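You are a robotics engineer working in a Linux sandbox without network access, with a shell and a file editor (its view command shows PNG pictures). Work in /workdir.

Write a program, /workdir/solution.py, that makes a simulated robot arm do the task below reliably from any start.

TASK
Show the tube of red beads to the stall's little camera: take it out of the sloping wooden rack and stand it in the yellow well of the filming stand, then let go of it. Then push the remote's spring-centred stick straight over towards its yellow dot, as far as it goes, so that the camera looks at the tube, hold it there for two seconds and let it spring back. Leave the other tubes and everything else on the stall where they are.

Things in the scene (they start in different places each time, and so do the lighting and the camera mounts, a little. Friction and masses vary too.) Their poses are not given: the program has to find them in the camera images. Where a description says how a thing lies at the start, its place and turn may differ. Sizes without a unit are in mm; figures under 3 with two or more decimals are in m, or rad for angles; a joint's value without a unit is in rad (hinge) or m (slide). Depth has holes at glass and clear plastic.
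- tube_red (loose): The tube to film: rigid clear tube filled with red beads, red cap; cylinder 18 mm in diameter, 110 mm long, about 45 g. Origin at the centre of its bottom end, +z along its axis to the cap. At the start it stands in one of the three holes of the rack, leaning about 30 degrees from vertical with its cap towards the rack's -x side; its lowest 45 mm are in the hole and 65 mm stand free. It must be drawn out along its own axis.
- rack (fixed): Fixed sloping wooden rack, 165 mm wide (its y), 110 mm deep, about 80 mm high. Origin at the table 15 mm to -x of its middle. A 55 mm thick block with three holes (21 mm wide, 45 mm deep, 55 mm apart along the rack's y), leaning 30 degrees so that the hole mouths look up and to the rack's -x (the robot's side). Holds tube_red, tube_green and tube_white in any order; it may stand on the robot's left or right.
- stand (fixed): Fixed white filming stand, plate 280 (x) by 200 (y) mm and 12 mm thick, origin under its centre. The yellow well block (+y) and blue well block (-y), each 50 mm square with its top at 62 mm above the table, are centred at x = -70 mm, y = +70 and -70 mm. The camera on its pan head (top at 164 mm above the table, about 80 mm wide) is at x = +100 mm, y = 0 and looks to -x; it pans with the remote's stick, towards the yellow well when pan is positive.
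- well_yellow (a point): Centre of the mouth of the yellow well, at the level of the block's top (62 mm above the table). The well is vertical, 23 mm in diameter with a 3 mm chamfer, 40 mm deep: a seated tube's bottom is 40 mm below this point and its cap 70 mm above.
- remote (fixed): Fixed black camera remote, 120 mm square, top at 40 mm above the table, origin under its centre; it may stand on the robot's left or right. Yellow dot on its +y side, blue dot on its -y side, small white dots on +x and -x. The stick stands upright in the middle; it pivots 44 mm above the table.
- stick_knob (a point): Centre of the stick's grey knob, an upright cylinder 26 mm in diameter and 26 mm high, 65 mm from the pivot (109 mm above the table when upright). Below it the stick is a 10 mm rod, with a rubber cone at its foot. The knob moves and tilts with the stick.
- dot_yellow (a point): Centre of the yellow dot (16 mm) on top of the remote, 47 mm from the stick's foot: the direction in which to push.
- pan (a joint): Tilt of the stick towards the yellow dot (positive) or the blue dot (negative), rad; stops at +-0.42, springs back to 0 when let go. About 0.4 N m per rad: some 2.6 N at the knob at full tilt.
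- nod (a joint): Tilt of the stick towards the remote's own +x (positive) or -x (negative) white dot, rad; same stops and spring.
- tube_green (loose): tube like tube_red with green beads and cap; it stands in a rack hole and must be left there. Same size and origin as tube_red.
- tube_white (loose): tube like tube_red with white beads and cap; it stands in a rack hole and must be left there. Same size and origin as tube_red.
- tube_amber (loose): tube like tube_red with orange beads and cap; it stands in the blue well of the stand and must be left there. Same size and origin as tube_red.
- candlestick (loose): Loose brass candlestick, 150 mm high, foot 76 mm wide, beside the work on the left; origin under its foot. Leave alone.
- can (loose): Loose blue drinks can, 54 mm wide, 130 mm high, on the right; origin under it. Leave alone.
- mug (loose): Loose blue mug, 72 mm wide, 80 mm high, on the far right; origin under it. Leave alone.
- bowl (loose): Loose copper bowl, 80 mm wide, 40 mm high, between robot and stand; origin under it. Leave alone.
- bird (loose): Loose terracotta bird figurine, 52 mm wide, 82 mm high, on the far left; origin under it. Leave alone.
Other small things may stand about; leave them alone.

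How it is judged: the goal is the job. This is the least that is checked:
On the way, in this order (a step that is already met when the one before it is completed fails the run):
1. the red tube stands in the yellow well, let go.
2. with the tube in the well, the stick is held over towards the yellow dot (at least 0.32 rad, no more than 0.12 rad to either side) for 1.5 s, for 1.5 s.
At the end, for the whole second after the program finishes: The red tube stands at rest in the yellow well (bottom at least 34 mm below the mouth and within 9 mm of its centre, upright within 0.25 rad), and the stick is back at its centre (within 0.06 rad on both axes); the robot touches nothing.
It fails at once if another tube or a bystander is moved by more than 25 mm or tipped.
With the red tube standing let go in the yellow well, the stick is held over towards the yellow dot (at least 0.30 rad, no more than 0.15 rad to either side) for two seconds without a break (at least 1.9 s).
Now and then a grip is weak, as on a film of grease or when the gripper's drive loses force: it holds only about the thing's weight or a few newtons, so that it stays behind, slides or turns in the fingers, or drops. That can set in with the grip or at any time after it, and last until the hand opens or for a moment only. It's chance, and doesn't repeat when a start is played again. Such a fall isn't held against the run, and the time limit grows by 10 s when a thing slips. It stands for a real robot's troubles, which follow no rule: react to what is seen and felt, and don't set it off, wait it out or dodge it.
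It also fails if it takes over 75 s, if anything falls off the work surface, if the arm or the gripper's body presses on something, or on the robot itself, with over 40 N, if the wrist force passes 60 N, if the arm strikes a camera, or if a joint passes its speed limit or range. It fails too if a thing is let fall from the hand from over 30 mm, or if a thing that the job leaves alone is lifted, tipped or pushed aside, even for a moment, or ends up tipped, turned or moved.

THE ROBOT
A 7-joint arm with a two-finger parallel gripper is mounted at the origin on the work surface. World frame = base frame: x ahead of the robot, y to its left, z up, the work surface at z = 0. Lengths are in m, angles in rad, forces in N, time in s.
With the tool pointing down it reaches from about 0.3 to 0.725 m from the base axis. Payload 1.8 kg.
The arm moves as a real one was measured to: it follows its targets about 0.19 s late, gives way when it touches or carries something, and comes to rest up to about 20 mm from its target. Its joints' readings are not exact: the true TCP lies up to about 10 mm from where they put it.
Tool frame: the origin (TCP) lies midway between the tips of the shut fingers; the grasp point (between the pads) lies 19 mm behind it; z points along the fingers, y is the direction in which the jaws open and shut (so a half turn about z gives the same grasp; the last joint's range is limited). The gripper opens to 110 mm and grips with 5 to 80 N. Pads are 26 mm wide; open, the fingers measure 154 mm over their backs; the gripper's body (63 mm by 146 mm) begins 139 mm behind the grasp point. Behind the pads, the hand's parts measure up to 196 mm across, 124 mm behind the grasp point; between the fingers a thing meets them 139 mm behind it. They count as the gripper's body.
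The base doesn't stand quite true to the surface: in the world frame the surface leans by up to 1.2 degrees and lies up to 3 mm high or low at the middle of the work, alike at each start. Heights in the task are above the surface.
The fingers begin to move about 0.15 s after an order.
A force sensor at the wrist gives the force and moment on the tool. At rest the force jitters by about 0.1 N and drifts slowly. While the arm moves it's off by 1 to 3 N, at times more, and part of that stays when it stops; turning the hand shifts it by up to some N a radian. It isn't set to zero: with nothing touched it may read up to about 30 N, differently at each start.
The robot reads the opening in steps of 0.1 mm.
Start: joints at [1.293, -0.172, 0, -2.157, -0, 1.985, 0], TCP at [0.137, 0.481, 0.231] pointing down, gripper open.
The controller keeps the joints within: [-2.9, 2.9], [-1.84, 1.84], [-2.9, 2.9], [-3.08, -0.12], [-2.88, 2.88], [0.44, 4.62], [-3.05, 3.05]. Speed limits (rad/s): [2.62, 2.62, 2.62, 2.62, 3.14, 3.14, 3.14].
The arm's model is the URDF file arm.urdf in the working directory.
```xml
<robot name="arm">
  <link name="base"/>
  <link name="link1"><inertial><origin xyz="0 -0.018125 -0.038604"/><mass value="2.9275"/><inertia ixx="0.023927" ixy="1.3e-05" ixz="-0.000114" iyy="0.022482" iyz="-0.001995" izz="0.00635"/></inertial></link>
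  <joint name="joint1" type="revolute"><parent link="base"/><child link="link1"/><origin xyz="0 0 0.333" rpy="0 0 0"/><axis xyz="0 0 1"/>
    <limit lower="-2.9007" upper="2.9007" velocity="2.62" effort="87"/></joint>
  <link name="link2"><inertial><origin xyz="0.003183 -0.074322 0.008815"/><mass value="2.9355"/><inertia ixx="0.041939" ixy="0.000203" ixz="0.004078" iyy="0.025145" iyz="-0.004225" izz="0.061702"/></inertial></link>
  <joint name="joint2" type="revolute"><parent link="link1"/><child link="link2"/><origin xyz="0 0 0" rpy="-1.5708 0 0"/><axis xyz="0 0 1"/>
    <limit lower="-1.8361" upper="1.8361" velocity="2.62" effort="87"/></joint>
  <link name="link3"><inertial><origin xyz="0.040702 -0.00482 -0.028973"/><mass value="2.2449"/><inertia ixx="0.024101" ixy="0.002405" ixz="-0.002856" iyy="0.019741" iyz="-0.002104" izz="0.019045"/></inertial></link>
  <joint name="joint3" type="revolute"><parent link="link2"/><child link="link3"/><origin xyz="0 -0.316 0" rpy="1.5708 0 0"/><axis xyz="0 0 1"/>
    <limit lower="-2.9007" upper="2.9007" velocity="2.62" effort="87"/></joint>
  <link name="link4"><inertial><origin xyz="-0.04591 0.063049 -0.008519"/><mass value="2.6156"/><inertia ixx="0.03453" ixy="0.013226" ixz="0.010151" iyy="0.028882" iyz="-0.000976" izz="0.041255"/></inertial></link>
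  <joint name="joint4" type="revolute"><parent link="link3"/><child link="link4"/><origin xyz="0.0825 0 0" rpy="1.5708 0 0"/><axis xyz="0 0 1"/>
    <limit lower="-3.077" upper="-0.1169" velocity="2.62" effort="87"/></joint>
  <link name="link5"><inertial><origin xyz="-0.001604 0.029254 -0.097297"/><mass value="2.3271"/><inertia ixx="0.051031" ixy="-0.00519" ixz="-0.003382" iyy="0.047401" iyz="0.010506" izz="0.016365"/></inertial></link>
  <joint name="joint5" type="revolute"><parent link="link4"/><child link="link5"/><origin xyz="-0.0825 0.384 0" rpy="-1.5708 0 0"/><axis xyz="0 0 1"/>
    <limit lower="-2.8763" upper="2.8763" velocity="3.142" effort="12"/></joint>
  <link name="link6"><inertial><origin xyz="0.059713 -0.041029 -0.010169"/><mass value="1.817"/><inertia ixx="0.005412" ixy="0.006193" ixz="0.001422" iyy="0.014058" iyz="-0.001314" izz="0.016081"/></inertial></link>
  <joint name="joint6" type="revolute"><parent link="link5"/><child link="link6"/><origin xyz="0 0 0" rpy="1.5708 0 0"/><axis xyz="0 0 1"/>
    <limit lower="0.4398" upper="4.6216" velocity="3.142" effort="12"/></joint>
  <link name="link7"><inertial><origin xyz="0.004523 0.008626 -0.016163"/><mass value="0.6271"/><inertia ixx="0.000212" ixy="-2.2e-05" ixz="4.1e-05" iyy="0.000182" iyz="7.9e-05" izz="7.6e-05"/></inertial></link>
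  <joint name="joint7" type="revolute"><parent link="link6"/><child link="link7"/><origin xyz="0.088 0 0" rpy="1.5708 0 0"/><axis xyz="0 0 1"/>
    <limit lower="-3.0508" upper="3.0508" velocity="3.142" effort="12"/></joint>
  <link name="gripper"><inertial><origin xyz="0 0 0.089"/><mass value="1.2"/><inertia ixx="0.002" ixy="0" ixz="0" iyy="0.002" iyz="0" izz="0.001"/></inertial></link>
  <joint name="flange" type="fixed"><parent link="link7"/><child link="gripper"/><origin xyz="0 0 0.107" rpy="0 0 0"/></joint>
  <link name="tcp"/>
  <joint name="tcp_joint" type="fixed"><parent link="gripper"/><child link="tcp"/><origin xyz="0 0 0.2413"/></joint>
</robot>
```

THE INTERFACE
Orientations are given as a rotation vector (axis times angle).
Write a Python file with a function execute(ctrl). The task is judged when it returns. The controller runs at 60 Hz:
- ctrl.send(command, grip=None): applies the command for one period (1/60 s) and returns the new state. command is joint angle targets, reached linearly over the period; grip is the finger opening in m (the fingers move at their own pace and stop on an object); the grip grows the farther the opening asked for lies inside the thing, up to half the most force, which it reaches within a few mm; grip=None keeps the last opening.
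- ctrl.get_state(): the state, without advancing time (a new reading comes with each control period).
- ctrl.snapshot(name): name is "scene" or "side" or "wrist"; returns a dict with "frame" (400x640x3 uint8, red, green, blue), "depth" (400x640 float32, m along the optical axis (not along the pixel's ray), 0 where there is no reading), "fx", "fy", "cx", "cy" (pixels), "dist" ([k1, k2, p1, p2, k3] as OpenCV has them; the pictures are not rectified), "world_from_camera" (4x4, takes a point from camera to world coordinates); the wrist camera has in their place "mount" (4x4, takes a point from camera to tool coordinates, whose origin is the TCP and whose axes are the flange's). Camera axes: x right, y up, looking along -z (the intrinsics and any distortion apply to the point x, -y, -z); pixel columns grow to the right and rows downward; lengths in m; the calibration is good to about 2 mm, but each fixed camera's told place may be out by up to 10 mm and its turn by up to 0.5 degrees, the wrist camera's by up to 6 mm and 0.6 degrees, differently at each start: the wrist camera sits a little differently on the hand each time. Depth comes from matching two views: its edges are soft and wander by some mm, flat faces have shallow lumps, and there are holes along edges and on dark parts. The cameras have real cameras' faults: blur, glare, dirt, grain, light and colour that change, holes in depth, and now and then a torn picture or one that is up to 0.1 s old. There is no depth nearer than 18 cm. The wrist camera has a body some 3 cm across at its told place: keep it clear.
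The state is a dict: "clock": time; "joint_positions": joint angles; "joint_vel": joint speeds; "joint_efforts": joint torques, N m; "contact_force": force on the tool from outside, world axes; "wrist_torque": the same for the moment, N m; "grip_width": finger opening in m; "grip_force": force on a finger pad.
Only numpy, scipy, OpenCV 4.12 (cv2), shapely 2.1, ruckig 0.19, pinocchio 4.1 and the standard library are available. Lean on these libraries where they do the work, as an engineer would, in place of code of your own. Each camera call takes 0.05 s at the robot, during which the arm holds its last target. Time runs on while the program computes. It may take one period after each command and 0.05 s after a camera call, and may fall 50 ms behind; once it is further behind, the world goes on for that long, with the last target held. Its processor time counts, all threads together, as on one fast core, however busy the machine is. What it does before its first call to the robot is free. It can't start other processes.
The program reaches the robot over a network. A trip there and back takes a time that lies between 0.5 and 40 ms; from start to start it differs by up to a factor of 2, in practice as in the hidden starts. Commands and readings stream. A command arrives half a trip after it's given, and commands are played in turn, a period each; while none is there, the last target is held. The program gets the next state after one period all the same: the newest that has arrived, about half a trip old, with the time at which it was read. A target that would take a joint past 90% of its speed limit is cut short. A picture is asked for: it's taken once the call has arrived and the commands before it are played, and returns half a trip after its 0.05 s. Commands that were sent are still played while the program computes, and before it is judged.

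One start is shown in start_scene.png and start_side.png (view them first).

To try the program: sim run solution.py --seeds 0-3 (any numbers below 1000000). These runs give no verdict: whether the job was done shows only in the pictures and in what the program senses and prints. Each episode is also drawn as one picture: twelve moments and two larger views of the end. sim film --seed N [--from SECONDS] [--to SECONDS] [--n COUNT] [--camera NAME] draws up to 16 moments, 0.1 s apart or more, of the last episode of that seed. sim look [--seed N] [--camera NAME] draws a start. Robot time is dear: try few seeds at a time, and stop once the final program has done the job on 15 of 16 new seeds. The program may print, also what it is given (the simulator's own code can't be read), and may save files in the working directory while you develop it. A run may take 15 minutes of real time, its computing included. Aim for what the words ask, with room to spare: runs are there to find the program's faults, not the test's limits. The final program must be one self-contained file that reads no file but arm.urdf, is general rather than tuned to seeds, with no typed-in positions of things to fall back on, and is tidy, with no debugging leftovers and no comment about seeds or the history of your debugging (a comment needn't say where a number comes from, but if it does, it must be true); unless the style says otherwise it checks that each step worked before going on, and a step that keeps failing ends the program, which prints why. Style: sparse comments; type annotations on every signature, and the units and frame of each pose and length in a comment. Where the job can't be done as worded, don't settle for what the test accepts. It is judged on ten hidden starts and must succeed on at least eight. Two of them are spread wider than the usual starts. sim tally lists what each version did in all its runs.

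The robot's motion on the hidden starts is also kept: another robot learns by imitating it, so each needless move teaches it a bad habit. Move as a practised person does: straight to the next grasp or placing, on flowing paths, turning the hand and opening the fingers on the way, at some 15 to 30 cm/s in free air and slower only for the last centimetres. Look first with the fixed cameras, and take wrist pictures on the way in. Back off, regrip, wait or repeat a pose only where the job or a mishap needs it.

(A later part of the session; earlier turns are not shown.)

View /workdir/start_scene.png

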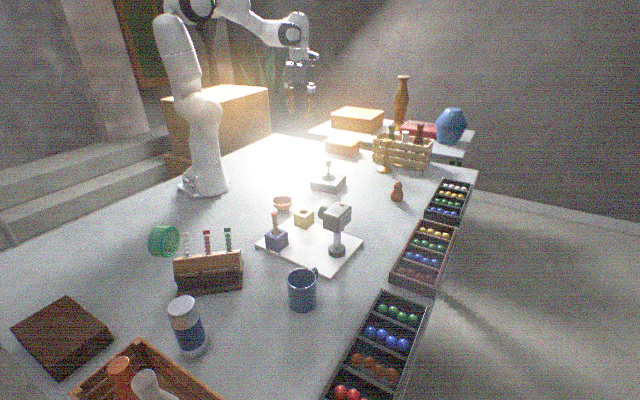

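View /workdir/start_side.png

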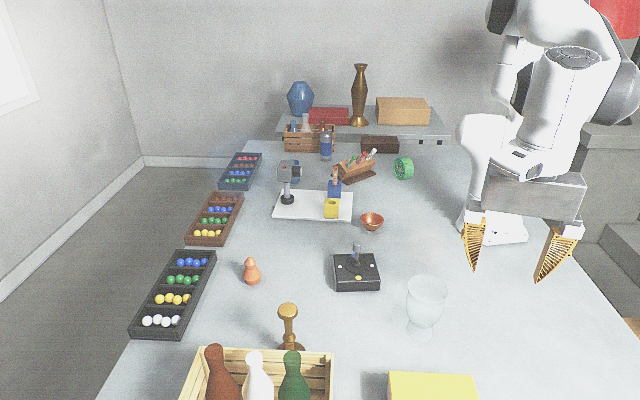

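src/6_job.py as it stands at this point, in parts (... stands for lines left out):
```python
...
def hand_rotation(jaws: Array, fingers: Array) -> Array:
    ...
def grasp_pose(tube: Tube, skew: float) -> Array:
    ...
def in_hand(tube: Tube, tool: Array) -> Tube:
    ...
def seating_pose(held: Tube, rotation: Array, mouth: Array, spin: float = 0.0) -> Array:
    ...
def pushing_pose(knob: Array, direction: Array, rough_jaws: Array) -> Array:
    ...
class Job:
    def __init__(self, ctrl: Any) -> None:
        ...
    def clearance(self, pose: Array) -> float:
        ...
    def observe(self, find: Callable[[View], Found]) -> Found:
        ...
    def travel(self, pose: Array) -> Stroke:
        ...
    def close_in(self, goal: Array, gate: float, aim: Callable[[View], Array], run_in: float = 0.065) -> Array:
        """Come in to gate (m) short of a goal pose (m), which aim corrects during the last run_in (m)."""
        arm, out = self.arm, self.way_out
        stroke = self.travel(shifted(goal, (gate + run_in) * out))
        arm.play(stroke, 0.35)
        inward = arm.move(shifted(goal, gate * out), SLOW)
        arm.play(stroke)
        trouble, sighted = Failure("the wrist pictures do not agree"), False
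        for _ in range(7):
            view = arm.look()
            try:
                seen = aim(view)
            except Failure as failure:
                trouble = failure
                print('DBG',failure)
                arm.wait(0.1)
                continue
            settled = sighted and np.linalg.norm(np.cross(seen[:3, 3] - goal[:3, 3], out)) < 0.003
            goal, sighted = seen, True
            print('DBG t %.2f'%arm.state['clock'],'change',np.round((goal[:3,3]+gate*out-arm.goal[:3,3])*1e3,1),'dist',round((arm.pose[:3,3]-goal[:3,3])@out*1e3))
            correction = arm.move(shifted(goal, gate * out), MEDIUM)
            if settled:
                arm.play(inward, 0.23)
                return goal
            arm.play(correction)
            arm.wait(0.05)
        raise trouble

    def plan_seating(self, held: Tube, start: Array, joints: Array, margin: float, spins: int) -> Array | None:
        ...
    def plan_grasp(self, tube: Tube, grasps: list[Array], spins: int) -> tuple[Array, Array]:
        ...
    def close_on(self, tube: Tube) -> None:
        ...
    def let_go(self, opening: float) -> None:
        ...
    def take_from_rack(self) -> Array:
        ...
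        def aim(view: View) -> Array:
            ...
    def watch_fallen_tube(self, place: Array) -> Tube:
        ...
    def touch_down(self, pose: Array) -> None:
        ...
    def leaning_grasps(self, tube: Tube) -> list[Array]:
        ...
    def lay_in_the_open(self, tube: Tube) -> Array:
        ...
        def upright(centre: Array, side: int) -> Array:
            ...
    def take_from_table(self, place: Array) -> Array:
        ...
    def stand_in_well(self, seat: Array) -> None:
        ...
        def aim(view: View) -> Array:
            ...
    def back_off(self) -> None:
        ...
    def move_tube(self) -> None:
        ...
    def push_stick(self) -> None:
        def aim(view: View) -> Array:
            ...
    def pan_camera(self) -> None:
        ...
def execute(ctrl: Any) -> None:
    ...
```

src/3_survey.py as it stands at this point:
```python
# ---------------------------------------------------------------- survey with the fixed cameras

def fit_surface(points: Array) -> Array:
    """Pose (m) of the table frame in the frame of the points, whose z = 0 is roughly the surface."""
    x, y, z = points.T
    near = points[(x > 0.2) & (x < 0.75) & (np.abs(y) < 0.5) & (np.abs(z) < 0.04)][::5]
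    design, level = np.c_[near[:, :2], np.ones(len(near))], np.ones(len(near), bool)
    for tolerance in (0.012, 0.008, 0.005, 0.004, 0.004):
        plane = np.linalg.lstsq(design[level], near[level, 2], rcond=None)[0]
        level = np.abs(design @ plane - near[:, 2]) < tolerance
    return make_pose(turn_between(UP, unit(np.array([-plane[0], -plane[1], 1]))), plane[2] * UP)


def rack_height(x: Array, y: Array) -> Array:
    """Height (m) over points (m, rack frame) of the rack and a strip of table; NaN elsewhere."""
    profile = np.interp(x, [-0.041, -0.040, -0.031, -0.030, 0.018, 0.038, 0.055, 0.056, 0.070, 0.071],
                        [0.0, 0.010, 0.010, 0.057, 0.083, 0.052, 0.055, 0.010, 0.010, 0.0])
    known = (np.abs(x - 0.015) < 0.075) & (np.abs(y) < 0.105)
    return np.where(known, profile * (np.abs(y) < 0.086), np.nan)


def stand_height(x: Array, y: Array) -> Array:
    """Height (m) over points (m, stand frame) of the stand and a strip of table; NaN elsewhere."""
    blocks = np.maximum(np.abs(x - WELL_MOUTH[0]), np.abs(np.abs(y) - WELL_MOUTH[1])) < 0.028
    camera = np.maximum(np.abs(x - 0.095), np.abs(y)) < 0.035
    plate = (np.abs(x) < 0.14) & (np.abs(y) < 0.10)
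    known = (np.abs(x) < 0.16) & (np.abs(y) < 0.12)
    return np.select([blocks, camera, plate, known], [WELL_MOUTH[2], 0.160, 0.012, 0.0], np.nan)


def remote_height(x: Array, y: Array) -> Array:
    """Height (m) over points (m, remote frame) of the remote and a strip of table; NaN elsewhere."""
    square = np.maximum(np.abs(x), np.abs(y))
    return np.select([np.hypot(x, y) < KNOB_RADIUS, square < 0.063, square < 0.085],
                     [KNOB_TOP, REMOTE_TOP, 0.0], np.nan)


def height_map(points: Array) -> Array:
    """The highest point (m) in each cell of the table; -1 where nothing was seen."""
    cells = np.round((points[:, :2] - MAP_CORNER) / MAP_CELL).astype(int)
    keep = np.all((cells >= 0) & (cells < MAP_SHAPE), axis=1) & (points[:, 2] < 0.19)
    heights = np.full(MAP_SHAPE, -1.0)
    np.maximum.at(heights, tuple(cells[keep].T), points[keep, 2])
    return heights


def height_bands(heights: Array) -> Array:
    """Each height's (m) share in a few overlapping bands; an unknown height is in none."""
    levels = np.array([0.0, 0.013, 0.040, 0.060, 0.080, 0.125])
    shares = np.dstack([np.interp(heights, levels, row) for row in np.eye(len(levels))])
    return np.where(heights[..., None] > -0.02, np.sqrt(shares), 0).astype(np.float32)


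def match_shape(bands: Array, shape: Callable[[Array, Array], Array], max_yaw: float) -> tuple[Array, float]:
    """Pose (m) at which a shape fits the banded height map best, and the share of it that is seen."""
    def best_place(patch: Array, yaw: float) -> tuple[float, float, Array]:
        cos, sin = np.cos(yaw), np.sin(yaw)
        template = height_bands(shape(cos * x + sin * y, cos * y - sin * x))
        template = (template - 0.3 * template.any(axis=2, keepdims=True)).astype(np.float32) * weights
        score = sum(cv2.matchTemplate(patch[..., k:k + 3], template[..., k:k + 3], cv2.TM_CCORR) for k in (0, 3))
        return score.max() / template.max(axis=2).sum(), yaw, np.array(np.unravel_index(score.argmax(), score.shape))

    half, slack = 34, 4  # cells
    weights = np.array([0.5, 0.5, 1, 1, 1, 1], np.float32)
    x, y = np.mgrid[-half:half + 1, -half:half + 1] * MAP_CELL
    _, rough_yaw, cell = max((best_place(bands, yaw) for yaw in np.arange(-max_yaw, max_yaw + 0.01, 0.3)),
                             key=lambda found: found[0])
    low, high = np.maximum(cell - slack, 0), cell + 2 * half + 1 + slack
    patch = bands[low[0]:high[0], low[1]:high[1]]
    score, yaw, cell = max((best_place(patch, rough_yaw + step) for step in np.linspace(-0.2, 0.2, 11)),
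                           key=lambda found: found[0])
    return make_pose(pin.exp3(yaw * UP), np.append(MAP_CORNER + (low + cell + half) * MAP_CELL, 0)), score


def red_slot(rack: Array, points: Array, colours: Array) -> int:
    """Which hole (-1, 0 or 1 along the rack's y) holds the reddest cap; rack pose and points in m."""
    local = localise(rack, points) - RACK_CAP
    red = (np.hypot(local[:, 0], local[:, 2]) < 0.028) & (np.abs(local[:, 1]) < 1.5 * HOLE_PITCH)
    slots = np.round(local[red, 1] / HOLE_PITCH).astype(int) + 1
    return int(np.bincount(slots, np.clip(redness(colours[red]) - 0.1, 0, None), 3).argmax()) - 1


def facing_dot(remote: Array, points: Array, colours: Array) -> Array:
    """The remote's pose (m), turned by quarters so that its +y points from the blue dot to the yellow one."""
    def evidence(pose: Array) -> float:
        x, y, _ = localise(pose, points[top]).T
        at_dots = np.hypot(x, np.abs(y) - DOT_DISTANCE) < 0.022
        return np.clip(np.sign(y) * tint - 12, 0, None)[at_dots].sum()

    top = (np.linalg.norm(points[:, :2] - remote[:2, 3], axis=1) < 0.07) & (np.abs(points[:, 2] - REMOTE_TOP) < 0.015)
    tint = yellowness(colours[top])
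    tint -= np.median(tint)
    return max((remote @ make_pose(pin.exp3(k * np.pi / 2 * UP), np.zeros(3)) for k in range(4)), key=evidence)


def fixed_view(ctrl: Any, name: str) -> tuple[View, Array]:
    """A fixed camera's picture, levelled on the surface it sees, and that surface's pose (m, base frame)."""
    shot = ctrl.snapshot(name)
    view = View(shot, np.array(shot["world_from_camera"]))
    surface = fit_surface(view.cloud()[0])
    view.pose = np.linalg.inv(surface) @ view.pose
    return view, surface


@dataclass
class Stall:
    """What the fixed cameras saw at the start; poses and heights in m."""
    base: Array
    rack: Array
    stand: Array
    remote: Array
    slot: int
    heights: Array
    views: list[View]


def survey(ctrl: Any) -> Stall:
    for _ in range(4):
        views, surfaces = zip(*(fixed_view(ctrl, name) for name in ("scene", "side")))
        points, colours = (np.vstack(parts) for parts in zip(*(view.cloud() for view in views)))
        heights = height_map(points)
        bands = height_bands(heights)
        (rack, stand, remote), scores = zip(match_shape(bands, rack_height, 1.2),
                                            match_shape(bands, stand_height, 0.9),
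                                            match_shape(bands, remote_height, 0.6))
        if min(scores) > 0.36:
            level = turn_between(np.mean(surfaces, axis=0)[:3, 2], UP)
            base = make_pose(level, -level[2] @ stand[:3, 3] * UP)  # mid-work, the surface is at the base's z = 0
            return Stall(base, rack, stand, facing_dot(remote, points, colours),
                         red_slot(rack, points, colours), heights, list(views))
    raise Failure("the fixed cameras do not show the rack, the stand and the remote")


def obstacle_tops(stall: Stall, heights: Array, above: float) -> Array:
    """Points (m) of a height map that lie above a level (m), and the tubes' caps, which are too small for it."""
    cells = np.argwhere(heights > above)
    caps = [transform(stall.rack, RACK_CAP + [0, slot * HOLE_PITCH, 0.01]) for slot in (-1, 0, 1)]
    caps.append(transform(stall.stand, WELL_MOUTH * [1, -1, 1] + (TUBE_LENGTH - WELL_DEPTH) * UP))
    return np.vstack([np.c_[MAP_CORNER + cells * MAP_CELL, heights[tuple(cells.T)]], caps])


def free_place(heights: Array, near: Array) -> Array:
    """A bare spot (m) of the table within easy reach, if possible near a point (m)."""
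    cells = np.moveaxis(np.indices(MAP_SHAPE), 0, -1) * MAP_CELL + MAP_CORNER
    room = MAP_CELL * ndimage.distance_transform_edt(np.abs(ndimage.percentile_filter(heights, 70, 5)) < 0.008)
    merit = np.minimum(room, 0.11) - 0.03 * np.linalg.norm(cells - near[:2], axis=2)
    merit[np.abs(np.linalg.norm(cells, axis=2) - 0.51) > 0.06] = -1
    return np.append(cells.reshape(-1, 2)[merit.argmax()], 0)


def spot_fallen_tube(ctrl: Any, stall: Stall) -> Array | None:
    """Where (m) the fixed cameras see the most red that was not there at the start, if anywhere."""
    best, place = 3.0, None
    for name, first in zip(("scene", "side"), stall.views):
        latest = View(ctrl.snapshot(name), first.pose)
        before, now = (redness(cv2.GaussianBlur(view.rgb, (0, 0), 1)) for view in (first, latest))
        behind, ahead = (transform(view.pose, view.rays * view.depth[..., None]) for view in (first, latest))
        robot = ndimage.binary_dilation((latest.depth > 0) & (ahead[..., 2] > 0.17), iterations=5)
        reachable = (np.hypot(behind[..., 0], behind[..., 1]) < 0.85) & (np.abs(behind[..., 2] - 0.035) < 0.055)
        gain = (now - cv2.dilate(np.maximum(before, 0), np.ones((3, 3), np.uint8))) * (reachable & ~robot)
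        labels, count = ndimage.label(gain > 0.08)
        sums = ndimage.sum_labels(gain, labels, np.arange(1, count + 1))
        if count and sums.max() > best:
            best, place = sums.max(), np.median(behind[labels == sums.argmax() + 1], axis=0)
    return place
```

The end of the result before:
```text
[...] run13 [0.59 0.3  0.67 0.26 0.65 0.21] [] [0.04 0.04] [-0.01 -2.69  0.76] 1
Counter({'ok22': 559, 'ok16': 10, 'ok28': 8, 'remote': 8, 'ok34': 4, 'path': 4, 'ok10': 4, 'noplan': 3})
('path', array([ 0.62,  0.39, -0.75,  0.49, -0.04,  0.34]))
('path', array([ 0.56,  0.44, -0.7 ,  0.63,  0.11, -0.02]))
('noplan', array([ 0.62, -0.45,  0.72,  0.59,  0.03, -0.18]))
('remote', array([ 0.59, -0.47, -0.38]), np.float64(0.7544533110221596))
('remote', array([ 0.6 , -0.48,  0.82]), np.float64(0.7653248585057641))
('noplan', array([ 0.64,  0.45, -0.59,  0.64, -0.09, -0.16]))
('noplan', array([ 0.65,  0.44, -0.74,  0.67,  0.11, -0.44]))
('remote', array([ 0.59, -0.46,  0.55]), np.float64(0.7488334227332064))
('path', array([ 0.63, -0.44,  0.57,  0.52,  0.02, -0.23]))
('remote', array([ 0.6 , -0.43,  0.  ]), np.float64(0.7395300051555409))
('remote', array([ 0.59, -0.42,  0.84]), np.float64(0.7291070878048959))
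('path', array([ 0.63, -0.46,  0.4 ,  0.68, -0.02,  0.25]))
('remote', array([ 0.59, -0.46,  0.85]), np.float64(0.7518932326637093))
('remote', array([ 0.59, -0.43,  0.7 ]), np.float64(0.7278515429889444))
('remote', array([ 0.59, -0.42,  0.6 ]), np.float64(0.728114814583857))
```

```bash
cd /workdir; sed -i 's/min(scores) > 0.36/min(scores) > 0.38/' src/3_survey.py; cat src/*.py | grep -v "print('DBG" > solution.py; wc -l solution.py; awk 'length>120{print FILENAME": "FNR": "length}' solution.py; sed -n 1,400p solution.py
```

```bash
cd /workdir; sleep 1; sed -n '/- the job/,$p' solution.py
```

```text
1074 solution.py
"""Stand the tube of red beads in the yellow well, then pan the stall's camera towards it.

Units are m, rad, s and N. A pose is a 4x4 matrix. Unless a comment says otherwise, poses, points
and directions are in the table frame: the base frame levelled so that the work surface is z = 0.
"""
from collections import deque
from contextlib import suppress
from dataclasses import dataclass
from functools import lru_cache
from itertools import product
from typing import Any, Callable, TypeVar

import cv2
import numpy as np
import pinocchio as pin
import ruckig
from scipy import ndimage, optimize
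from scipy.spatial import KDTree
from scipy.spatial.transform import Rotation

Array = np.ndarray
Found = TypeVar("Found")
UP = np.array([0.0, 0.0, 1.0])
PERIOD = 1 / 60  # s

TUBE_LENGTH, TUBE_RADIUS = 0.110, 0.009  # m
HOLE_PITCH, HOLE_DEPTH = 0.055, 0.045  # m
RACK_CAP = np.array([-0.042, 0.0, 0.123])  # m, rack frame: top of the middle tube
RACK_AXIS = np.array([-0.5446, 0.0, 0.8387])  # rack frame: 33 degrees over, as a tube lies against its hole
WELL_MOUTH = np.array([-0.070, 0.070, 0.062])  # m, stand frame
WELL_DEPTH, WELL_RADIUS, BLOCK_HALF = 0.040, 0.0115, 0.025  # m
REMOTE_TOP, KNOB_TOP = 0.040, 0.122  # m above the table
KNOB_RADIUS, DOT_DISTANCE = 0.013, 0.047  # m
PIVOT_TO_TOP, FULL_TILT = 0.078, 0.42  # m from the stick's pivot to the knob's top; rad
GRASP_POINT = np.array([0.0, 0.0, -0.019])  # m, tool frame
PUSH_REACH = 0.027  # m from the TCP to the knob's axis when a shut finger's back first touches it

FAST, MEDIUM, SLOW = 0.27, 0.16, 0.075  # m/s
CRUISE = 0.19  # m: the least height for crossing the stall, as glass does not show in depth
NARROW, WIDE = 0.033, 0.038  # m: openings that fit between the racked tubes, and round a lying one
SQUEEZE = 0.007  # m: the opening asked for to hold a tube

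MAP_CORNER, MAP_CELL, MAP_SHAPE = np.array([0.10, -0.75]), 0.005, (170, 300)  # m, m, cells


class Failure(Exception):
    """A step that cannot be completed."""


# ---------------------------------------------------------------- geometry

def unit(vector: Array) -> Array:
    return vector / np.linalg.norm(vector)


def agreeing(vector: Array, rough: Array) -> Array:
    """The vector or its opposite, whichever lies nearer the rough direction."""
    return vector if vector @ rough > 0 else -vector


def make_pose(rotation: Array, position: Array) -> Array:
    pose = np.eye(4)
    pose[:3, :3], pose[:3, 3] = rotation, position
    return pose


def transform(pose: Array, points: Array) -> Array:
    return points @ pose[:3, :3].T + pose[:3, 3]


def localise(pose: Array, points: Array) -> Array:
    """Points (m) expressed in the frame that the pose describes."""
    return (points - pose[:3, 3]) @ pose[:3, :3]


def shifted(pose: Array, offset: Array) -> Array:
    return make_pose(pose[:3, :3], pose[:3, 3] + offset)


def turn_between(start: Array, end: Array) -> Array:
    """The smallest rotation that takes one direction to another."""
    return Rotation.align_vectors(end, start)[0].as_matrix()


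# ---------------------------------------------------------------- pictures

@lru_cache
def pixel_rays(shape: tuple[int, int], intrinsics: tuple[float, ...], dist: tuple[float, ...]) -> Array:
    """Each pixel's ray in the camera frame, scaled to a depth of 1 m."""
    fx, fy, cx, cy = intrinsics
    pixels = np.indices(shape, dtype=float)[::-1].reshape(2, -1).T
    matrix = np.array([[fx, 0, cx], [0, fy, cy], [0, 0, 1]])
    flat = cv2.undistortPoints(pixels[:, None], matrix, np.array(dist)).reshape(*shape, 2)
    return np.dstack([flat[..., 0], -flat[..., 1], -np.ones(shape)])


class View:
    """A colour and depth picture with the pose (m) of the camera that took it."""

    def __init__(self, shot: dict[str, Any], pose: Array) -> None:
        self.rgb, self.depth, self.pose = shot["frame"], shot["depth"], pose
        self.intrinsics = tuple(float(shot[key]) for key in ("fx", "fy", "cx", "cy"))
        self.dist = tuple(float(k) for k in shot["dist"])
        self.rays = pixel_rays(self.depth.shape, self.intrinsics, self.dist)

    def cloud(self, max_step: float = 0.025) -> tuple[Array, Array]:
        """Points (m) and their colours, but for those where depth jumps by over max_step of itself."""
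        kernel = np.ones((3, 3), np.uint8)
        nearest = cv2.erode(np.where(self.depth > 0, self.depth, np.float32(9)), kernel)
        keep = (self.depth > 0) & (cv2.dilate(self.depth, kernel) - nearest < max_step * self.depth)
        return transform(self.pose, self.rays[keep] * self.depth[keep, None]), self.rgb[keep]

    def patch(self, centre: Array, radius: float) -> tuple[Array, Array]:
        """The points (m) within a radius (m) of a centre (m), and their colours."""
        keep = (self.depth > 0) & (np.abs(self.depth + localise(self.pose, centre)[2]) < radius)
        points = transform(self.pose, self.rays[keep] * self.depth[keep, None])
        near = np.linalg.norm(points - centre, axis=1) < radius
        return points[near], self.rgb[keep][near]

    def rectify(self, plane: Array, half: int) -> tuple[Array, Array]:
        """Colour and height (m along the plane's z, or NaN) seen through each cell of a 1 mm grid.

        The grid lies in the x-y plane of a pose (m), half cells to each side: rows y, columns x.
        """
        fx, fy, cx, cy = self.intrinsics
        seen = np.diag([1, -1, -1]) @ (np.linalg.inv(self.pose) @ plane)[:3, [0, 1, 3]]
        grid = np.array([[1000.0, 0, half], [0, 1000.0, half], [0, 0, 1]])
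        maps = cv2.initUndistortRectifyMap(np.array([[fx, 0, cx], [0, fy, cy], [0, 0, 1]]), np.array(self.dist),
                                           np.linalg.inv(seen), grid, (2 * half + 1,) * 2, cv2.CV_32FC1)
        depth = cv2.remap(self.depth, *maps, cv2.INTER_NEAREST)
        points = transform(self.pose, cv2.remap(self.rays, *maps, cv2.INTER_NEAREST) * depth[..., None])
        heights = np.where(depth > 0, localise(plane, points)[..., 2], np.nan)
        return cv2.remap(self.rgb, *maps, cv2.INTER_LINEAR), heights


def redness(rgb: Array) -> Array:
    """High for red; near or below zero for orange, wood and grey."""
    red, green, blue = np.moveaxis(rgb.astype(np.float32), -1, 0)
    return (red - green - 1.5 * np.abs(green - blue)) / (red + 15)


def yellowness(rgb: Array) -> Array:
    red, green, blue = np.moveaxis(rgb.astype(np.float32), -1, 0)
    return np.minimum(red, green) - blue


# ---------------------------------------------------------------- survey with the fixed cameras

def fit_surface(points: Array) -> Array:
    """Pose (m) of the table frame in the frame of the points, whose z = 0 is roughly the surface."""
    x, y, z = points.T
    near = points[(x > 0.2) & (x < 0.75) & (np.abs(y) < 0.5) & (np.abs(z) < 0.04)][::5]
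    design, level = np.c_[near[:, :2], np.ones(len(near))], np.ones(len(near), bool)
    for tolerance in (0.012, 0.008, 0.005, 0.004, 0.004):
        plane = np.linalg.lstsq(design[level], near[level, 2], rcond=None)[0]
        level = np.abs(design @ plane - near[:, 2]) < tolerance
    return make_pose(turn_between(UP, unit(np.array([-plane[0], -plane[1], 1]))), plane[2] * UP)


def rack_height(x: Array, y: Array) -> Array:
    """Height (m) over points (m, rack frame) of the rack and a strip of table; NaN elsewhere."""
    profile = np.interp(x, [-0.041, -0.040, -0.031, -0.030, 0.018, 0.038, 0.055, 0.056, 0.070, 0.071],
                        [0.0, 0.010, 0.010, 0.057, 0.083, 0.052, 0.055, 0.010, 0.010, 0.0])
    known = (np.abs(x - 0.015) < 0.075) & (np.abs(y) < 0.105)
    return np.where(known, profile * (np.abs(y) < 0.086), np.nan)


def stand_height(x: Array, y: Array) -> Array:
    """Height (m) over points (m, stand frame) of the stand and a strip of table; NaN elsewhere."""
    blocks = np.maximum(np.abs(x - WELL_MOUTH[0]), np.abs(np.abs(y) - WELL_MOUTH[1])) < 0.028
    camera = np.maximum(np.abs(x - 0.095), np.abs(y)) < 0.035
    plate = (np.abs(x) < 0.14) & (np.abs(y) < 0.10)
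    known = (np.abs(x) < 0.16) & (np.abs(y) < 0.12)
    return np.select([blocks, camera, plate, known], [WELL_MOUTH[2], 0.160, 0.012, 0.0], np.nan)


def remote_height(x: Array, y: Array) -> Array:
    """Height (m) over points (m, remote frame) of the remote and a strip of table; NaN elsewhere."""
    square = np.maximum(np.abs(x), np.abs(y))
    return np.select([np.hypot(x, y) < KNOB_RADIUS, square < 0.063, square < 0.085],
                     [KNOB_TOP, REMOTE_TOP, 0.0], np.nan)


def height_map(points: Array) -> Array:
    """The highest point (m) in each cell of the table; -1 where nothing was seen."""
    cells = np.round((points[:, :2] - MAP_CORNER) / MAP_CELL).astype(int)
    keep = np.all((cells >= 0) & (cells < MAP_SHAPE), axis=1) & (points[:, 2] < 0.19)
    heights = np.full(MAP_SHAPE, -1.0)
    np.maximum.at(heights, tuple(cells[keep].T), points[keep, 2])
    return heights


def height_bands(heights: Array) -> Array:
    """Each height's (m) share in a few overlapping bands; an unknown height is in none."""
    levels = np.array([0.0, 0.013, 0.040, 0.060, 0.080, 0.125])
    shares = np.dstack([np.interp(heights, levels, row) for row in np.eye(len(levels))])
    return np.where(heights[..., None] > -0.02, np.sqrt(shares), 0).astype(np.float32)


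def match_shape(bands: Array, shape: Callable[[Array, Array], Array], max_yaw: float) -> tuple[Array, float]:
    """Pose (m) at which a shape fits the banded height map best, and the share of it that is seen."""
    def best_place(patch: Array, yaw: float) -> tuple[float, float, Array]:
        cos, sin = np.cos(yaw), np.sin(yaw)
        template = height_bands(shape(cos * x + sin * y, cos * y - sin * x))
        template = (template - 0.3 * template.any(axis=2, keepdims=True)).astype(np.float32) * weights
        score = sum(cv2.matchTemplate(patch[..., k:k + 3], template[..., k:k + 3], cv2.TM_CCORR) for k in (0, 3))
        return score.max() / template.max(axis=2).sum(), yaw, np.array(np.unravel_index(score.argmax(), score.shape))

    half, slack = 34, 4  # cells
    weights = np.array([0.5, 0.5, 1, 1, 1, 1], np.float32)
    x, y = np.mgrid[-half:half + 1, -half:half + 1] * MAP_CELL
    _, rough_yaw, cell = max((best_place(bands, yaw) for yaw in np.arange(-max_yaw, max_yaw + 0.01, 0.3)),
                             key=lambda found: found[0])
    low, high = np.maximum(cell - slack, 0), cell + 2 * half + 1 + slack
    patch = bands[low[0]:high[0], low[1]:high[1]]
    score, yaw, cell = max((best_place(patch, rough_yaw + step) for step in np.linspace(-0.2, 0.2, 11)),
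                           key=lambda found: found[0])
    return make_pose(pin.exp3(yaw * UP), np.append(MAP_CORNER + (low + cell + half) * MAP_CELL, 0)), score


def red_slot(rack: Array, points: Array, colours: Array) -> int:
    """Which hole (-1, 0 or 1 along the rack's y) holds the reddest cap; rack pose and points in m."""
    local = localise(rack, points) - RACK_CAP
    red = (np.hypot(local[:, 0], local[:, 2]) < 0.028) & (np.abs(local[:, 1]) < 1.5 * HOLE_PITCH)
    slots = np.round(local[red, 1] / HOLE_PITCH).astype(int) + 1
    return int(np.bincount(slots, np.clip(redness(colours[red]) - 0.1, 0, None), 3).argmax()) - 1


def facing_dot(remote: Array, points: Array, colours: Array) -> Array:
    """The remote's pose (m), turned by quarters so that its +y points from the blue dot to the yellow one."""
    def evidence(pose: Array) -> float:
        x, y, _ = localise(pose, points[top]).T
        at_dots = np.hypot(x, np.abs(y) - DOT_DISTANCE) < 0.022
        return np.clip(np.sign(y) * tint - 12, 0, None)[at_dots].sum()

    top = (np.linalg.norm(points[:, :2] - remote[:2, 3], axis=1) < 0.07) & (np.abs(points[:, 2] - REMOTE_TOP) < 0.015)
    tint = yellowness(colours[top])
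    tint -= np.median(tint)
    return max((remote @ make_pose(pin.exp3(k * np.pi / 2 * UP), np.zeros(3)) for k in range(4)), key=evidence)


def fixed_view(ctrl: Any, name: str) -> tuple[View, Array]:
    """A fixed camera's picture, levelled on the surface it sees, and that surface's pose (m, base frame)."""
    shot = ctrl.snapshot(name)
    view = View(shot, np.array(shot["world_from_camera"]))
    surface = fit_surface(view.cloud()[0])
    view.pose = np.linalg.inv(surface) @ view.pose
    return view, surface


@dataclass
class Stall:
    """What the fixed cameras saw at the start; poses and heights in m."""
    base: Array
    rack: Array
    stand: Array
    remote: Array
    slot: int
    heights: Array
    views: list[View]


def survey(ctrl: Any) -> Stall:
    for _ in range(4):
        views, surfaces = zip(*(fixed_view(ctrl, name) for name in ("scene", "side")))
        points, colours = (np.vstack(parts) for parts in zip(*(view.cloud() for view in views)))
        heights = height_map(points)
        bands = height_bands(heights)
        (rack, stand, remote), scores = zip(match_shape(bands, rack_height, 1.2),
                                            match_shape(bands, stand_height, 0.9),
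                                            match_shape(bands, remote_height, 0.6))
        if min(scores) > 0.38:
            level = turn_between(np.mean(surfaces, axis=0)[:3, 2], UP)
            base = make_pose(level, -level[2] @ stand[:3, 3] * UP)  # mid-work, the surface is at the base's z = 0
            return Stall(base, rack, stand, facing_dot(remote, points, colours),
                         red_slot(rack, points, colours), heights, list(views))
    raise Failure("the fixed cameras do not show the rack, the stand and the remote")


def obstacle_tops(stall: Stall, heights: Array, above: float) -> Array:
    """Points (m) of a height map that lie above a level (m), and the tubes' caps, which are too small for it."""
    cells = np.argwhere(heights > above)
    caps = [transform(stall.rack, RACK_CAP + [0, slot * HOLE_PITCH, 0.01]) for slot in (-1, 0, 1)]
    caps.append(transform(stall.stand, WELL_MOUTH * [1, -1, 1] + (TUBE_LENGTH - WELL_DEPTH) * UP))
    return np.vstack([np.c_[MAP_CORNER + cells * MAP_CELL, heights[tuple(cells.T)]], caps])


def free_place(heights: Array, near: Array) -> Array:
    """A bare spot (m) of the table within easy reach, if possible near a point (m)."""
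    cells = np.moveaxis(np.indices(MAP_SHAPE), 0, -1) * MAP_CELL + MAP_CORNER
    room = MAP_CELL * ndimage.distance_transform_edt(np.abs(ndimage.percentile_filter(heights, 70, 5)) < 0.008)
    merit = np.minimum(room, 0.11) - 0.03 * np.linalg.norm(cells - near[:2], axis=2)
    merit[np.abs(np.linalg.norm(cells, axis=2) - 0.51) > 0.06] = -1
    return np.append(cells.reshape(-1, 2)[merit.argmax()], 0)


def spot_fallen_tube(ctrl: Any, stall: Stall) -> Array | None:
    """Where (m) the fixed cameras see the most red that was not there at the start, if anywhere."""
    best, place = 3.0, None
    for name, first in zip(("scene", "side"), stall.views):
        latest = View(ctrl.snapshot(name), first.pose)
        before, now = (redness(cv2.GaussianBlur(view.rgb, (0, 0), 1)) for view in (first, latest))
        behind, ahead = (transform(view.pose, view.rays * view.depth[..., None]) for view in (first, latest))
        robot = ndimage.binary_dilation((latest.depth > 0) & (ahead[..., 2] > 0.17), iterations=5)
        reachable = (np.hypot(behind[..., 0], behind[..., 1]) < 0.85) & (np.abs(behind[..., 2] - 0.035) < 0.055)
        gain = (now - cv2.dilate(np.maximum(before, 0), np.ones((3, 3), np.uint8))) * (reachable & ~robot)
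        labels, count = ndimage.label(gain > 0.08)
        sums = ndimage.sum_labels(gain, labels, np.arange(1, count + 1))
        if count and sums.max() > best:
            best, place = sums.max(), np.median(behind[labels == sums.argmax() + 1], axis=0)
    return place


# ---------------------------------------------------------------- close looks with the wrist camera

@dataclass
class Tube:
    top: Array  # m, centre of the cap's end
    axis: Array  # unit vector from the bottom to the cap

    def point(self, below_top: float) -> Array:
        return self.top - below_top * self.axis


def calibrate_mount(ctrl: Any) -> Array:
    """The wrist camera's pose (m, tool frame), shifted so that the open pads are seen where they are."""
    half_opening = ctrl.get_state()["grip_width"] / 2
    for _ in range(4):
        shot = ctrl.snapshot("wrist")
        mount = np.array(shot["mount"])
        points, offsets = View(shot, mount).cloud(max_step=10)[0], []
        for side in (-1, 1):
            finger = points[np.all(np.abs(points - [0, side * half_opening, -0.02]) < [0.03, 0.015, 0.035], axis=1)]
            if len(finger) > 200:
                pad = finger[side * finger[:, 1] < np.percentile(side * finger[:, 1], 10) + 0.002]
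                offsets.append([np.percentile(pad[:, 0], [2, 98]).mean(),
                                np.median(pad[:, 1]) - side * half_opening,
                                np.percentile(pad[:, 2], 97) + 0.005])
        if len(offsets) == 2 and np.all(np.ptp(offsets, axis=0) < [0.003, 0.003, 0.008]):
            return shifted(mount, -np.mean(offsets, axis=0))
    raise Failure("the wrist camera does not show the finger pads")


def find_face(view: View, guess: Array, inside: Callable[[Array, Array], Array], size: float,
              name: str) -> tuple[Array, Array]:
    """Centre (m) and colour of a raised flat face that lies about in the x-y plane of a pose (m).

    inside tells which points (m from the centre) belong to the face; none is beyond size (m) in x or y.
    """
    rim = round(size * 1000) + 5  # cells
    half = rim + 26
    heights = view.rectify(guess, half - 12)[1]
    near = heights[np.abs(heights) < 0.027]
    if len(near) < 60:
        raise Failure(f"the wrist camera does not show {name}")
    counts, edges = np.histogram(near, 54, (-0.027, 0.027))
    level = edges[ndimage.gaussian_filter1d(counts.astype(float), 1).argmax()]
    plane = shifted(guess, np.median(near[np.abs(near - level) < 0.004]) * guess[:3, 2])
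    colours, heights = view.rectify(plane, half)
    flat = np.abs(heights) < 0.002
    y, x = np.mgrid[-rim:rim + 1, -rim:rim + 1] / 1000
    face = inside(x, y)
    template = 2 * face - ndimage.binary_dilation(face, iterations=5)
    score = cv2.matchTemplate(flat.astype(np.float32) - (heights < -0.002), template.astype(np.float32), cv2.TM_CCORR)
    if score.max() < 0.3 * face.sum():
        raise Failure(f"the wrist camera does not show the outline of {name}")
    row, column = np.argwhere(score > 0.96 * score.max()).mean(axis=0)
    patch = colours[round(row):, round(column):][:2 * rim + 1, :2 * rim + 1]
    centre = np.array([column + rim - half, row + rim - half, 0]) / 1000
    return transform(plane, centre), np.median(patch[face], axis=0)


def find_disc(view: View, centre: Array, normal: Array, radius: float, name: str) -> tuple[Array, Array]:
    """Centre (m) and colour of a disc of a radius (m) that is expected near a centre (m)."""
    guess = make_pose(turn_between(UP, normal), centre)
    return find_face(view, guess, lambda x, y: np.hypot(x, y) <= radius, radius, name)


def find_racked_tube(view: View, rack: Array) -> Tube:
    """The red tube in a rack whose pose (m) is roughly known."""
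    caps = []
    for slot in (-1, 0, 1):
        with suppress(Failure):
            expected = transform(rack, RACK_CAP + [0, slot * HOLE_PITCH, 0])
            caps.append(find_disc(view, expected, rack[:3, :3] @ RACK_AXIS, TUBE_RADIUS, "a cap"))
    red = [centre for centre, colour in caps if redness(colour) > 0.2]
    if len(red) != 1:
        raise Failure("the wrist camera does not show the red cap in the rack")
    across = unit((caps[-1][0] - caps[0][0]) * [1, 1, 0]) if len(caps) == 3 else rack[:3, 1]
    return Tube(red[0], np.column_stack([np.cross(across, UP), across, UP]) @ RACK_AXIS)


def find_well(view: View, mouth: Array) -> Array:
    """Pose (m) of the yellow well's mouth, from a guess at it."""
    def block(x: Array, y: Array) -> Array:
        return (np.maximum(np.abs(x), np.abs(y)) <= BLOCK_HALF) & (np.hypot(x, y) > WELL_RADIUS)

    return make_pose(mouth[:3, :3], find_face(view, mouth, block, BLOCK_HALF, "the yellow well")[0])
```

```text
# ---------------------------------------------------------------- the job

def hand_rotation(jaws: Array, fingers: Array) -> Array:
    return np.column_stack([np.cross(jaws, fingers), jaws, fingers])


def grasp_pose(tube: Tube, skew: float) -> Array:
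    """TCP pose (m) with level jaws round the tube near its cap, the fingers steeper than it by skew (rad)."""
    jaws = unit(np.cross(UP, tube.axis))
    rotation = hand_rotation(jaws, pin.exp3(-skew * jaws) @ -tube.axis)
    return make_pose(rotation, tube.point(0.017) - rotation @ GRASP_POINT)


def in_hand(tube: Tube, tool: Array) -> Tube:
    """The tube in the tool frame once the pads, at a TCP pose (m), have centred it."""
    return Tube(localise(tool, tube.top) * [1, 0, 1], unit(tube.axis @ tool[:3, :3] * [1, 0, 1]))


def seating_pose(held: Tube, rotation: Array, mouth: Array, spin: float = 0.0) -> Array:
    """TCP pose (m) that seats the held tube (tool frame): rotation, tipped upright and spun (rad) about it."""
    rotation = pin.exp3(spin * UP) @ turn_between(rotation @ held.axis, UP) @ rotation
    return make_pose(rotation, mouth[:3, 3] - WELL_DEPTH * UP - rotation @ held.point(TUBE_LENGTH))


def pushing_pose(knob: Array, direction: Array, rough_jaws: Array) -> Array:
    """TCP pose (m) behind the knob's top (m), with the back of a finger facing along the direction."""
    jaws = agreeing(direction, rough_jaws)
    return make_pose(hand_rotation(jaws, -UP), knob - (PUSH_REACH + 0.013) * direction - 0.026 * UP)


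class Job:
    def __init__(self, ctrl: Any) -> None:
        kinematics = Kinematics()
        self.stall = survey(ctrl)
        kinematics.base = self.stall.base
        self.arm = Arm(ctrl, kinematics, calibrate_mount(ctrl))
        self.obstacles = obstacle_tops(self.stall, self.stall.heights, 0.05)  # m
        self.mouth = make_pose(self.stall.stand[:3, :3], transform(self.stall.stand, WELL_MOUTH))  # m
        self.held = Tube(GRASP_POINT, -UP)  # m, tool frame
        self.way_out = UP

    def clearance(self, pose: Array) -> float:
        """Least gap (m) between the things on the stall and the nearly shut hand coming down to a pose (m)."""
        near = self.obstacles[np.linalg.norm(self.obstacles - pose[:3, 3] + 0.1 * pose[:3, 2], axis=1) < 0.25]
        points = localise(pose, np.vstack([near - lift * UP for lift in (0.01, 0.04, 0.07)]))
        behind = [0.0, 0.11, 0.14, 0.16, 0.24, 0.40]  # m behind the TCP
        half_x = np.interp(-points[:, 2], behind, [0.013, 0.013, 0.022, 0.032, 0.050, 0.065])
        half_y = np.interp(-points[:, 2], behind, [0.021, 0.070, 0.075, 0.075, 0.075, 0.065])
        to_hand = np.max([np.abs(points[:, 0]) - half_x, np.abs(points[:, 1]) - half_y, points[:, 2]], axis=0)
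        to_camera = np.linalg.norm(points - self.arm.mount[:3, 3], axis=1) - 0.05
        return np.minimum(to_hand, to_camera).min(initial=0.05)

    def observe(self, find: Callable[[View], Found]) -> Found:
        """What find makes of the first of a few wrist pictures that shows it."""
        for _ in range(3):
            with suppress(Failure):
                return find(self.arm.look())
        return find(self.arm.look())

    def travel(self, pose: Array) -> Stroke:
        """Start a sweep to a pose (m), arching over the stall as far as needed."""
        arm = self.arm
        if np.linalg.norm(pose[:2, 3] - arm.goal[:2, 3]) < 0.06:
            return arm.move(pose, FAST)
        route = Stroke(arm.goal, pose, FAST, sweep=True)
        track = np.array([route.start + route.offset(share) for share in np.linspace(0, 1, 40)])
        beneath = KDTree(track[:, :2]).query(self.obstacles[:, :2])[0] < 0.045
        tallest = self.obstacles[beneath, 2].max(initial=0)
        floor = max(CRUISE, tallest + (TUBE_LENGTH + 0.005 if arm.carrying else 0.04))
        rise, drop = (max(floor - end[2, 3], 0) for end in (arm.goal, pose))
        if rise > 0:
            arm.play(arm.move(shifted(arm.goal, rise * UP), MEDIUM), 0.5)
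        stroke = arm.move(shifted(pose, drop * UP), FAST, sweep=True)
        if drop > 0:
            arm.play(stroke, 0.55)
            arm.move(pose, MEDIUM)
        return stroke

    def close_in(self, goal: Array, gate: float, aim: Callable[[View], Array], run_in: float = 0.065) -> Array:
        """Come in to gate (m) short of a goal pose (m), which aim corrects during the last run_in (m)."""
        arm, out = self.arm, self.way_out
        stroke = self.travel(shifted(goal, (gate + run_in) * out))
        arm.play(stroke, 0.35)
        inward = arm.move(shifted(goal, gate * out), SLOW)
        arm.play(stroke)
        trouble, sighted = Failure("the wrist pictures do not agree"), False
        for _ in range(7):
            view = arm.look()
            try:
                seen = aim(view)
            except Failure as failure:
                trouble = failure
                arm.wait(0.1)
                continue
            settled = sighted and np.linalg.norm(np.cross(seen[:3, 3] - goal[:3, 3], out)) < 0.003
            goal, sighted = seen, True
            correction = arm.move(shifted(goal, gate * out), MEDIUM)
            if settled:
                arm.play(inward, 0.23)
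                return goal
            arm.play(correction)
            arm.wait(0.05)
        raise trouble

    def plan_seating(self, held: Tube, start: Array, joints: Array, margin: float, spins: int) -> Array | None:
        """The seating pose (m) that needs the least turn from a start pose (m) at these joints, if any does."""
        for spin in sorted(0.35 * np.arange(-spins, spins + 1), key=abs):
            seat = seating_pose(held, start[:3, :3], self.mouth, spin)
            route = [shifted(seat, 0.14 * UP), seat]
            if self.clearance(seat) > 0.015 and self.arm.kinematics.follow(joints, route, margin) is not None:
                return seat
        return None

    def plan_grasp(self, tube: Tube, grasps: list[Array], spins: int) -> tuple[Array, Array]:
        """The first of the grasp poses (m) from which the tube can be seated, and its seating pose (m)."""
        for margin, grasp in product((0.2, 0.02), grasps):
            above = shifted(grasp, (0.22 - grasp[2, 3]) * self.way_out)
            joints = self.arm.kinematics.follow(self.arm.wanted, [above, grasp, above], margin)
            seat = None if joints is None else self.plan_seating(in_hand(tube, grasp), above, joints, margin, spins)
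            if seat is not None:
                return grasp, seat
        raise Failure("the tube is out of reach, or there is no room for the hand")

    def close_on(self, tube: Tube) -> None:
        arm = self.arm
        width = arm.grip(SQUEEZE)
        if not SQUEEZE + 0.004 < width < 2 * TUBE_RADIUS + 0.004:
            raise Failure("the fingers did not close on the tube")
        arm.carrying, self.held = True, in_hand(tube, arm.pose)

    def let_go(self, opening: float) -> None:
        self.arm.carrying = False
        if self.arm.grip(opening) < 2 * TUBE_RADIUS + 0.005:
            raise Failure("the fingers did not open")

    def take_from_rack(self) -> Array:
        """Draw the red tube out of its hole; returns the planned seating pose (m)."""
        def aim(view: View) -> Array:
            nonlocal tube
            tube = find_racked_tube(view, rack)
            return grasp_pose(tube, skew)

        arm, rack = self.arm, self.stall.rack
        tube = Tube(transform(rack, RACK_CAP + [0, self.stall.slot * HOLE_PITCH, 0]), rack[:3, :3] @ RACK_AXIS)
        self.way_out = tube.axis
        grasp, seat = self.plan_grasp(tube, [grasp_pose(tube, a) for a in np.radians([22, 16, 28, 10, 4, 34])], 1)
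        skew = np.arccos(-grasp[:3, 2] @ tube.axis)
        arm.opening = NARROW
        grasp = self.close_in(grasp, 0.055, aim)
        arm.move(grasp, SLOW)
        if arm.feel(tube.axis, 5):
            raise Failure("the fingers met something on the way to the tube")
        self.close_on(tube)
        arm.play(arm.move(shifted(grasp, (HOLE_DEPTH + 0.085) * tube.axis), MEDIUM), 0.45)
        return seat

    def watch_fallen_tube(self, place: Array) -> Tube:
        """Look down on a place (m) until the tube near it lies still."""
        arm, outward = self.arm, unit(place * [1, 1, 0])
        lookout = np.clip(place @ outward - 0.06, 0.3, 0.62) * outward + 0.2 * UP
        arm.opening = WIDE
        arm.play(self.travel(make_pose(hand_rotation(np.cross(outward, UP), -UP), lookout)))
        last = None
        for _ in range(10):
            arm.wait(0.3)
            tube, view = self.observe(lambda view: (find_fallen_tube(view, place), view))
            if last is not None and np.linalg.norm((tube.top - last.top)[:2]) < 0.002:
                self.obstacles = obstacles_round(tube, view, self.stall)
                return tube
            last, place = tube, tube.point(TUBE_LENGTH / 2)
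        raise Failure("the fallen tube is still rolling")

    def touch_down(self, pose: Array) -> None:
        """Come down to a pose (m), or to just above the surface if the fingertips meet it first."""
        arm = self.arm
        arm.play(self.travel(shifted(pose, (CRUISE - pose[2, 3]) * UP)), 0.3)
        arm.play(arm.move(shifted(pose, 0.045 * UP), MEDIUM), 0.15)
        arm.move(pose, 0.035)
        if arm.feel(UP, 4):
            if arm.pose[2, 3] - pose[2, 3] > 0.035:
                raise Failure("the fingers met something above the table")
            arm.play(arm.move(shifted(arm.pose, 0.0015 * UP), SLOW))

    def leaning_grasps(self, tube: Tube) -> list[Array]:
        """The unobstructed grasp poses (m) on a lying tube that lean enough for standing it up."""
        skews = np.maximum(np.radians([50, 62]) - np.arcsin(tube.axis[2]), 0.2)
        return [grasp for grasp in (grasp_pose(tube, skew) for skew in skews) if self.clearance(grasp) > 0.008]

    def lay_in_the_open(self, tube: Tube) -> Array:
        """Move a lying tube, with upright fingers, to a free place (m, returned), crosswise to the arm."""
        def upright(centre: Array, side: int) -> Array:
            return make_pose(hand_rotation(side * jaws, -UP), centre + GRASP_POINT[2] * UP)

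        arm, place = self.arm, free_place(self.stall.heights, tube.top)
        level = unit(tube.axis * [1, 1, 0])
        jaws, crosswise = agreeing(np.cross(UP, level), arm.goal[:3, 1]), agreeing(unit(np.cross(UP, place)), level)
        hold = max(map(tube.point, (0.055, 0.04, 0.07, 0.025, 0.085, 0.012, 0.098)),
                   key=lambda centre: min(self.clearance(upright(centre, 1)), 0.012))
        for side, way in product((1, -1), repeat=2):
            grasp = upright(hold, side)
            turn = turn_between(level, way * crosswise) @ turn_between(tube.axis, level)
            laid = Tube(place + way * crosswise * TUBE_LENGTH / 2 + TUBE_RADIUS * UP, way * crosswise)
            lay = make_pose(turn @ grasp[:3, :3], laid.point(np.linalg.norm(hold - tube.top)) - 0.021 * UP)
            route = [shifted(grasp, CRUISE * UP), grasp, shifted(lay, CRUISE * UP), lay]
            roomy = self.clearance(grasp) > 0 and self.leaning_grasps(laid)
            if roomy and arm.kinematics.follow(arm.wanted, route, 0.02) is not None:
                break
        else:
            raise Failure("the fallen tube lies where the hand cannot get at it")
        self.touch_down(grasp)
        self.close_on(tube)
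        arm.play(arm.move(route[0], MEDIUM), 0.3)
        self.touch_down(lay)
        self.let_go(WIDE)
        arm.play(arm.move(route[2], MEDIUM), 0.3)
        return place

    def take_from_table(self, place: Array) -> Array:
        """Pick up the tube that fell near a place (m); returns the planned seating pose (m)."""
        arm, self.way_out = self.arm, UP
        tube = self.watch_fallen_tube(place)
        try:
            grasp, seat = self.plan_grasp(tube, self.leaning_grasps(tube), 8)
        except Failure:
            tube = self.watch_fallen_tube(self.lay_in_the_open(tube))
            grasp, seat = self.plan_grasp(tube, self.leaning_grasps(tube), 8)
        self.touch_down(grasp)
        self.close_on(tube)
        arm.play(arm.move(shifted(arm.goal, CRUISE * UP), MEDIUM), 0.3)
        return seat

    def stand_in_well(self, seat: Array) -> None:
        """Lower the held tube into the yellow well, at about a seating pose (m), and let go."""
        def aim(view: View) -> Array:
            self.mouth = find_well(view, self.mouth)
            view.pose = arm.mount
            with suppress(Failure):
                self.held = find_held_tube(view, self.held)
            return seating_pose(self.held, seat[:3, :3], self.mouth)

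        arm = self.arm
        for attempt in range(4):
            self.way_out = UP
            seat = self.close_in(seat, WELL_DEPTH + 0.015, aim, run_in=0.015 if attempt else 0.065)
            arm.move(seat, 0.045)
            blocked = arm.feel(UP, 5, give=0.004)
            if not blocked or arm.pose[2, 3] - seat[2, 3] < 0.012:
                break
        else:
            raise Failure("the tube does not go into the well")
        self.let_go(NARROW)
        arm.play(arm.move(shifted(arm.goal, 0.12 * UP), MEDIUM), 0.37)
        if not tube_is_seated(arm.look(), self.mouth):
            raise Failure("the tube is not seen standing in the well")

    def back_off(self) -> None:
        arm = self.arm
        arm.stop()
        arm.play(arm.move(shifted(arm.goal, max(0.2 - arm.goal[2, 3], 0) * self.way_out), MEDIUM))
        arm.wait(0.3)

    def move_tube(self) -> None:
        arm = self.arm
        fallen_at = None  # m; None while the tube is thought to be in the rack
        for _ in range(5):
            try:
                self.stand_in_well(self.take_from_rack() if fallen_at is None else self.take_from_table(fallen_at))
                return
            except Failure as failure:
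                if arm.carrying:
                    raise
                print(f"Looking for the tube again: {failure}.")
            arm.opening = max(arm.opening, NARROW)
            self.back_off()
            view, came_from_rack, fallen_at = arm.look(), fallen_at is None, None
            if tube_is_seated(view, self.mouth):
                return
            with suppress(Failure):
                find_racked_tube(view, self.stall.rack)
                continue
            fallen_at = spot_fallen_tube(arm.ctrl, self.stall)
            if fallen_at is None and came_from_rack:
                fallen_at = arm.pose[:3, 3]
        raise Failure("five tries did not get the tube into the well")

    def push_stick(self) -> None:
        def aim(view: View) -> Array:
            nonlocal knob, direction
            knob, direction = find_stick(view, knob)
            return pushing_pose(knob, direction, start[:3, 1])

        arm, remote, self.way_out = self.arm, self.stall.remote, UP
        knob, direction = remote[:3, 3] + KNOB_TOP * UP, remote[:3, 1]
        start = pushing_pose(knob, direction, arm.goal[:3, 1] + unit(np.cross(knob, UP)))
        arm.opening = 0.0
        start = self.close_in(start, 0.05, aim)
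        arm.play(arm.move(start, SLOW), 0.15)
        arm.move(shifted(start, 0.09 * direction), 0.045)
        if not arm.feel(-direction, 10):
            raise Failure("the stick's stop was not felt")
        release_at = arm.state["clock"] + 2.1
        arm.hold(0.2)
        pivot = make_pose(hand_rotation(direction, UP), knob - PIVOT_TO_TOP * UP)
        nod, pan, _ = (localise(pivot, arm.pose[:3, 3]) + [0, PUSH_REACH, 0]) / PIVOT_TO_TOP
        with suppress(Failure):
            pan, nod = self.observe(lambda view: stick_tilt(view, pivot, arm.pose))
        if pan < FULL_TILT - 0.06 or abs(nod) > 0.09:
            raise Failure(f"the stick is held at pan {pan:.2f} rad and nod {nod:.2f} rad")
        arm.hold(release_at - arm.state["clock"])
        arm.play(arm.move(start, MEDIUM), 0.2)
        arm.play(arm.move(shifted(start, 0.08 * UP), MEDIUM))
        arm.wait(0.1)
        at_rest = self.observe(lambda view: find_disc(view, knob, UP, KNOB_RADIUS, "the stick's knob"))[0]
        if np.linalg.norm((at_rest - knob)[:2]) > 0.004:
            raise Failure("the stick did not spring back")

    def pan_camera(self) -> None:
        for _ in range(3):
            try:
                self.push_stick()
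                return
            except Failure as failure:
                print(f"Backing off the stick: {failure}.")
                self.back_off()
        raise Failure("three tries did not hold the stick over")


def execute(ctrl: Any) -> None:
    cv2.setNumThreads(1)
    try:
        job = Job(ctrl)
        job.move_tube()
        job.pan_camera()
    except Failure as failure:
        print(f"Gave up: {failure}.")
    else:
        print("Done: the red tube stands in the yellow well, and the stick was held over and let back.")
```

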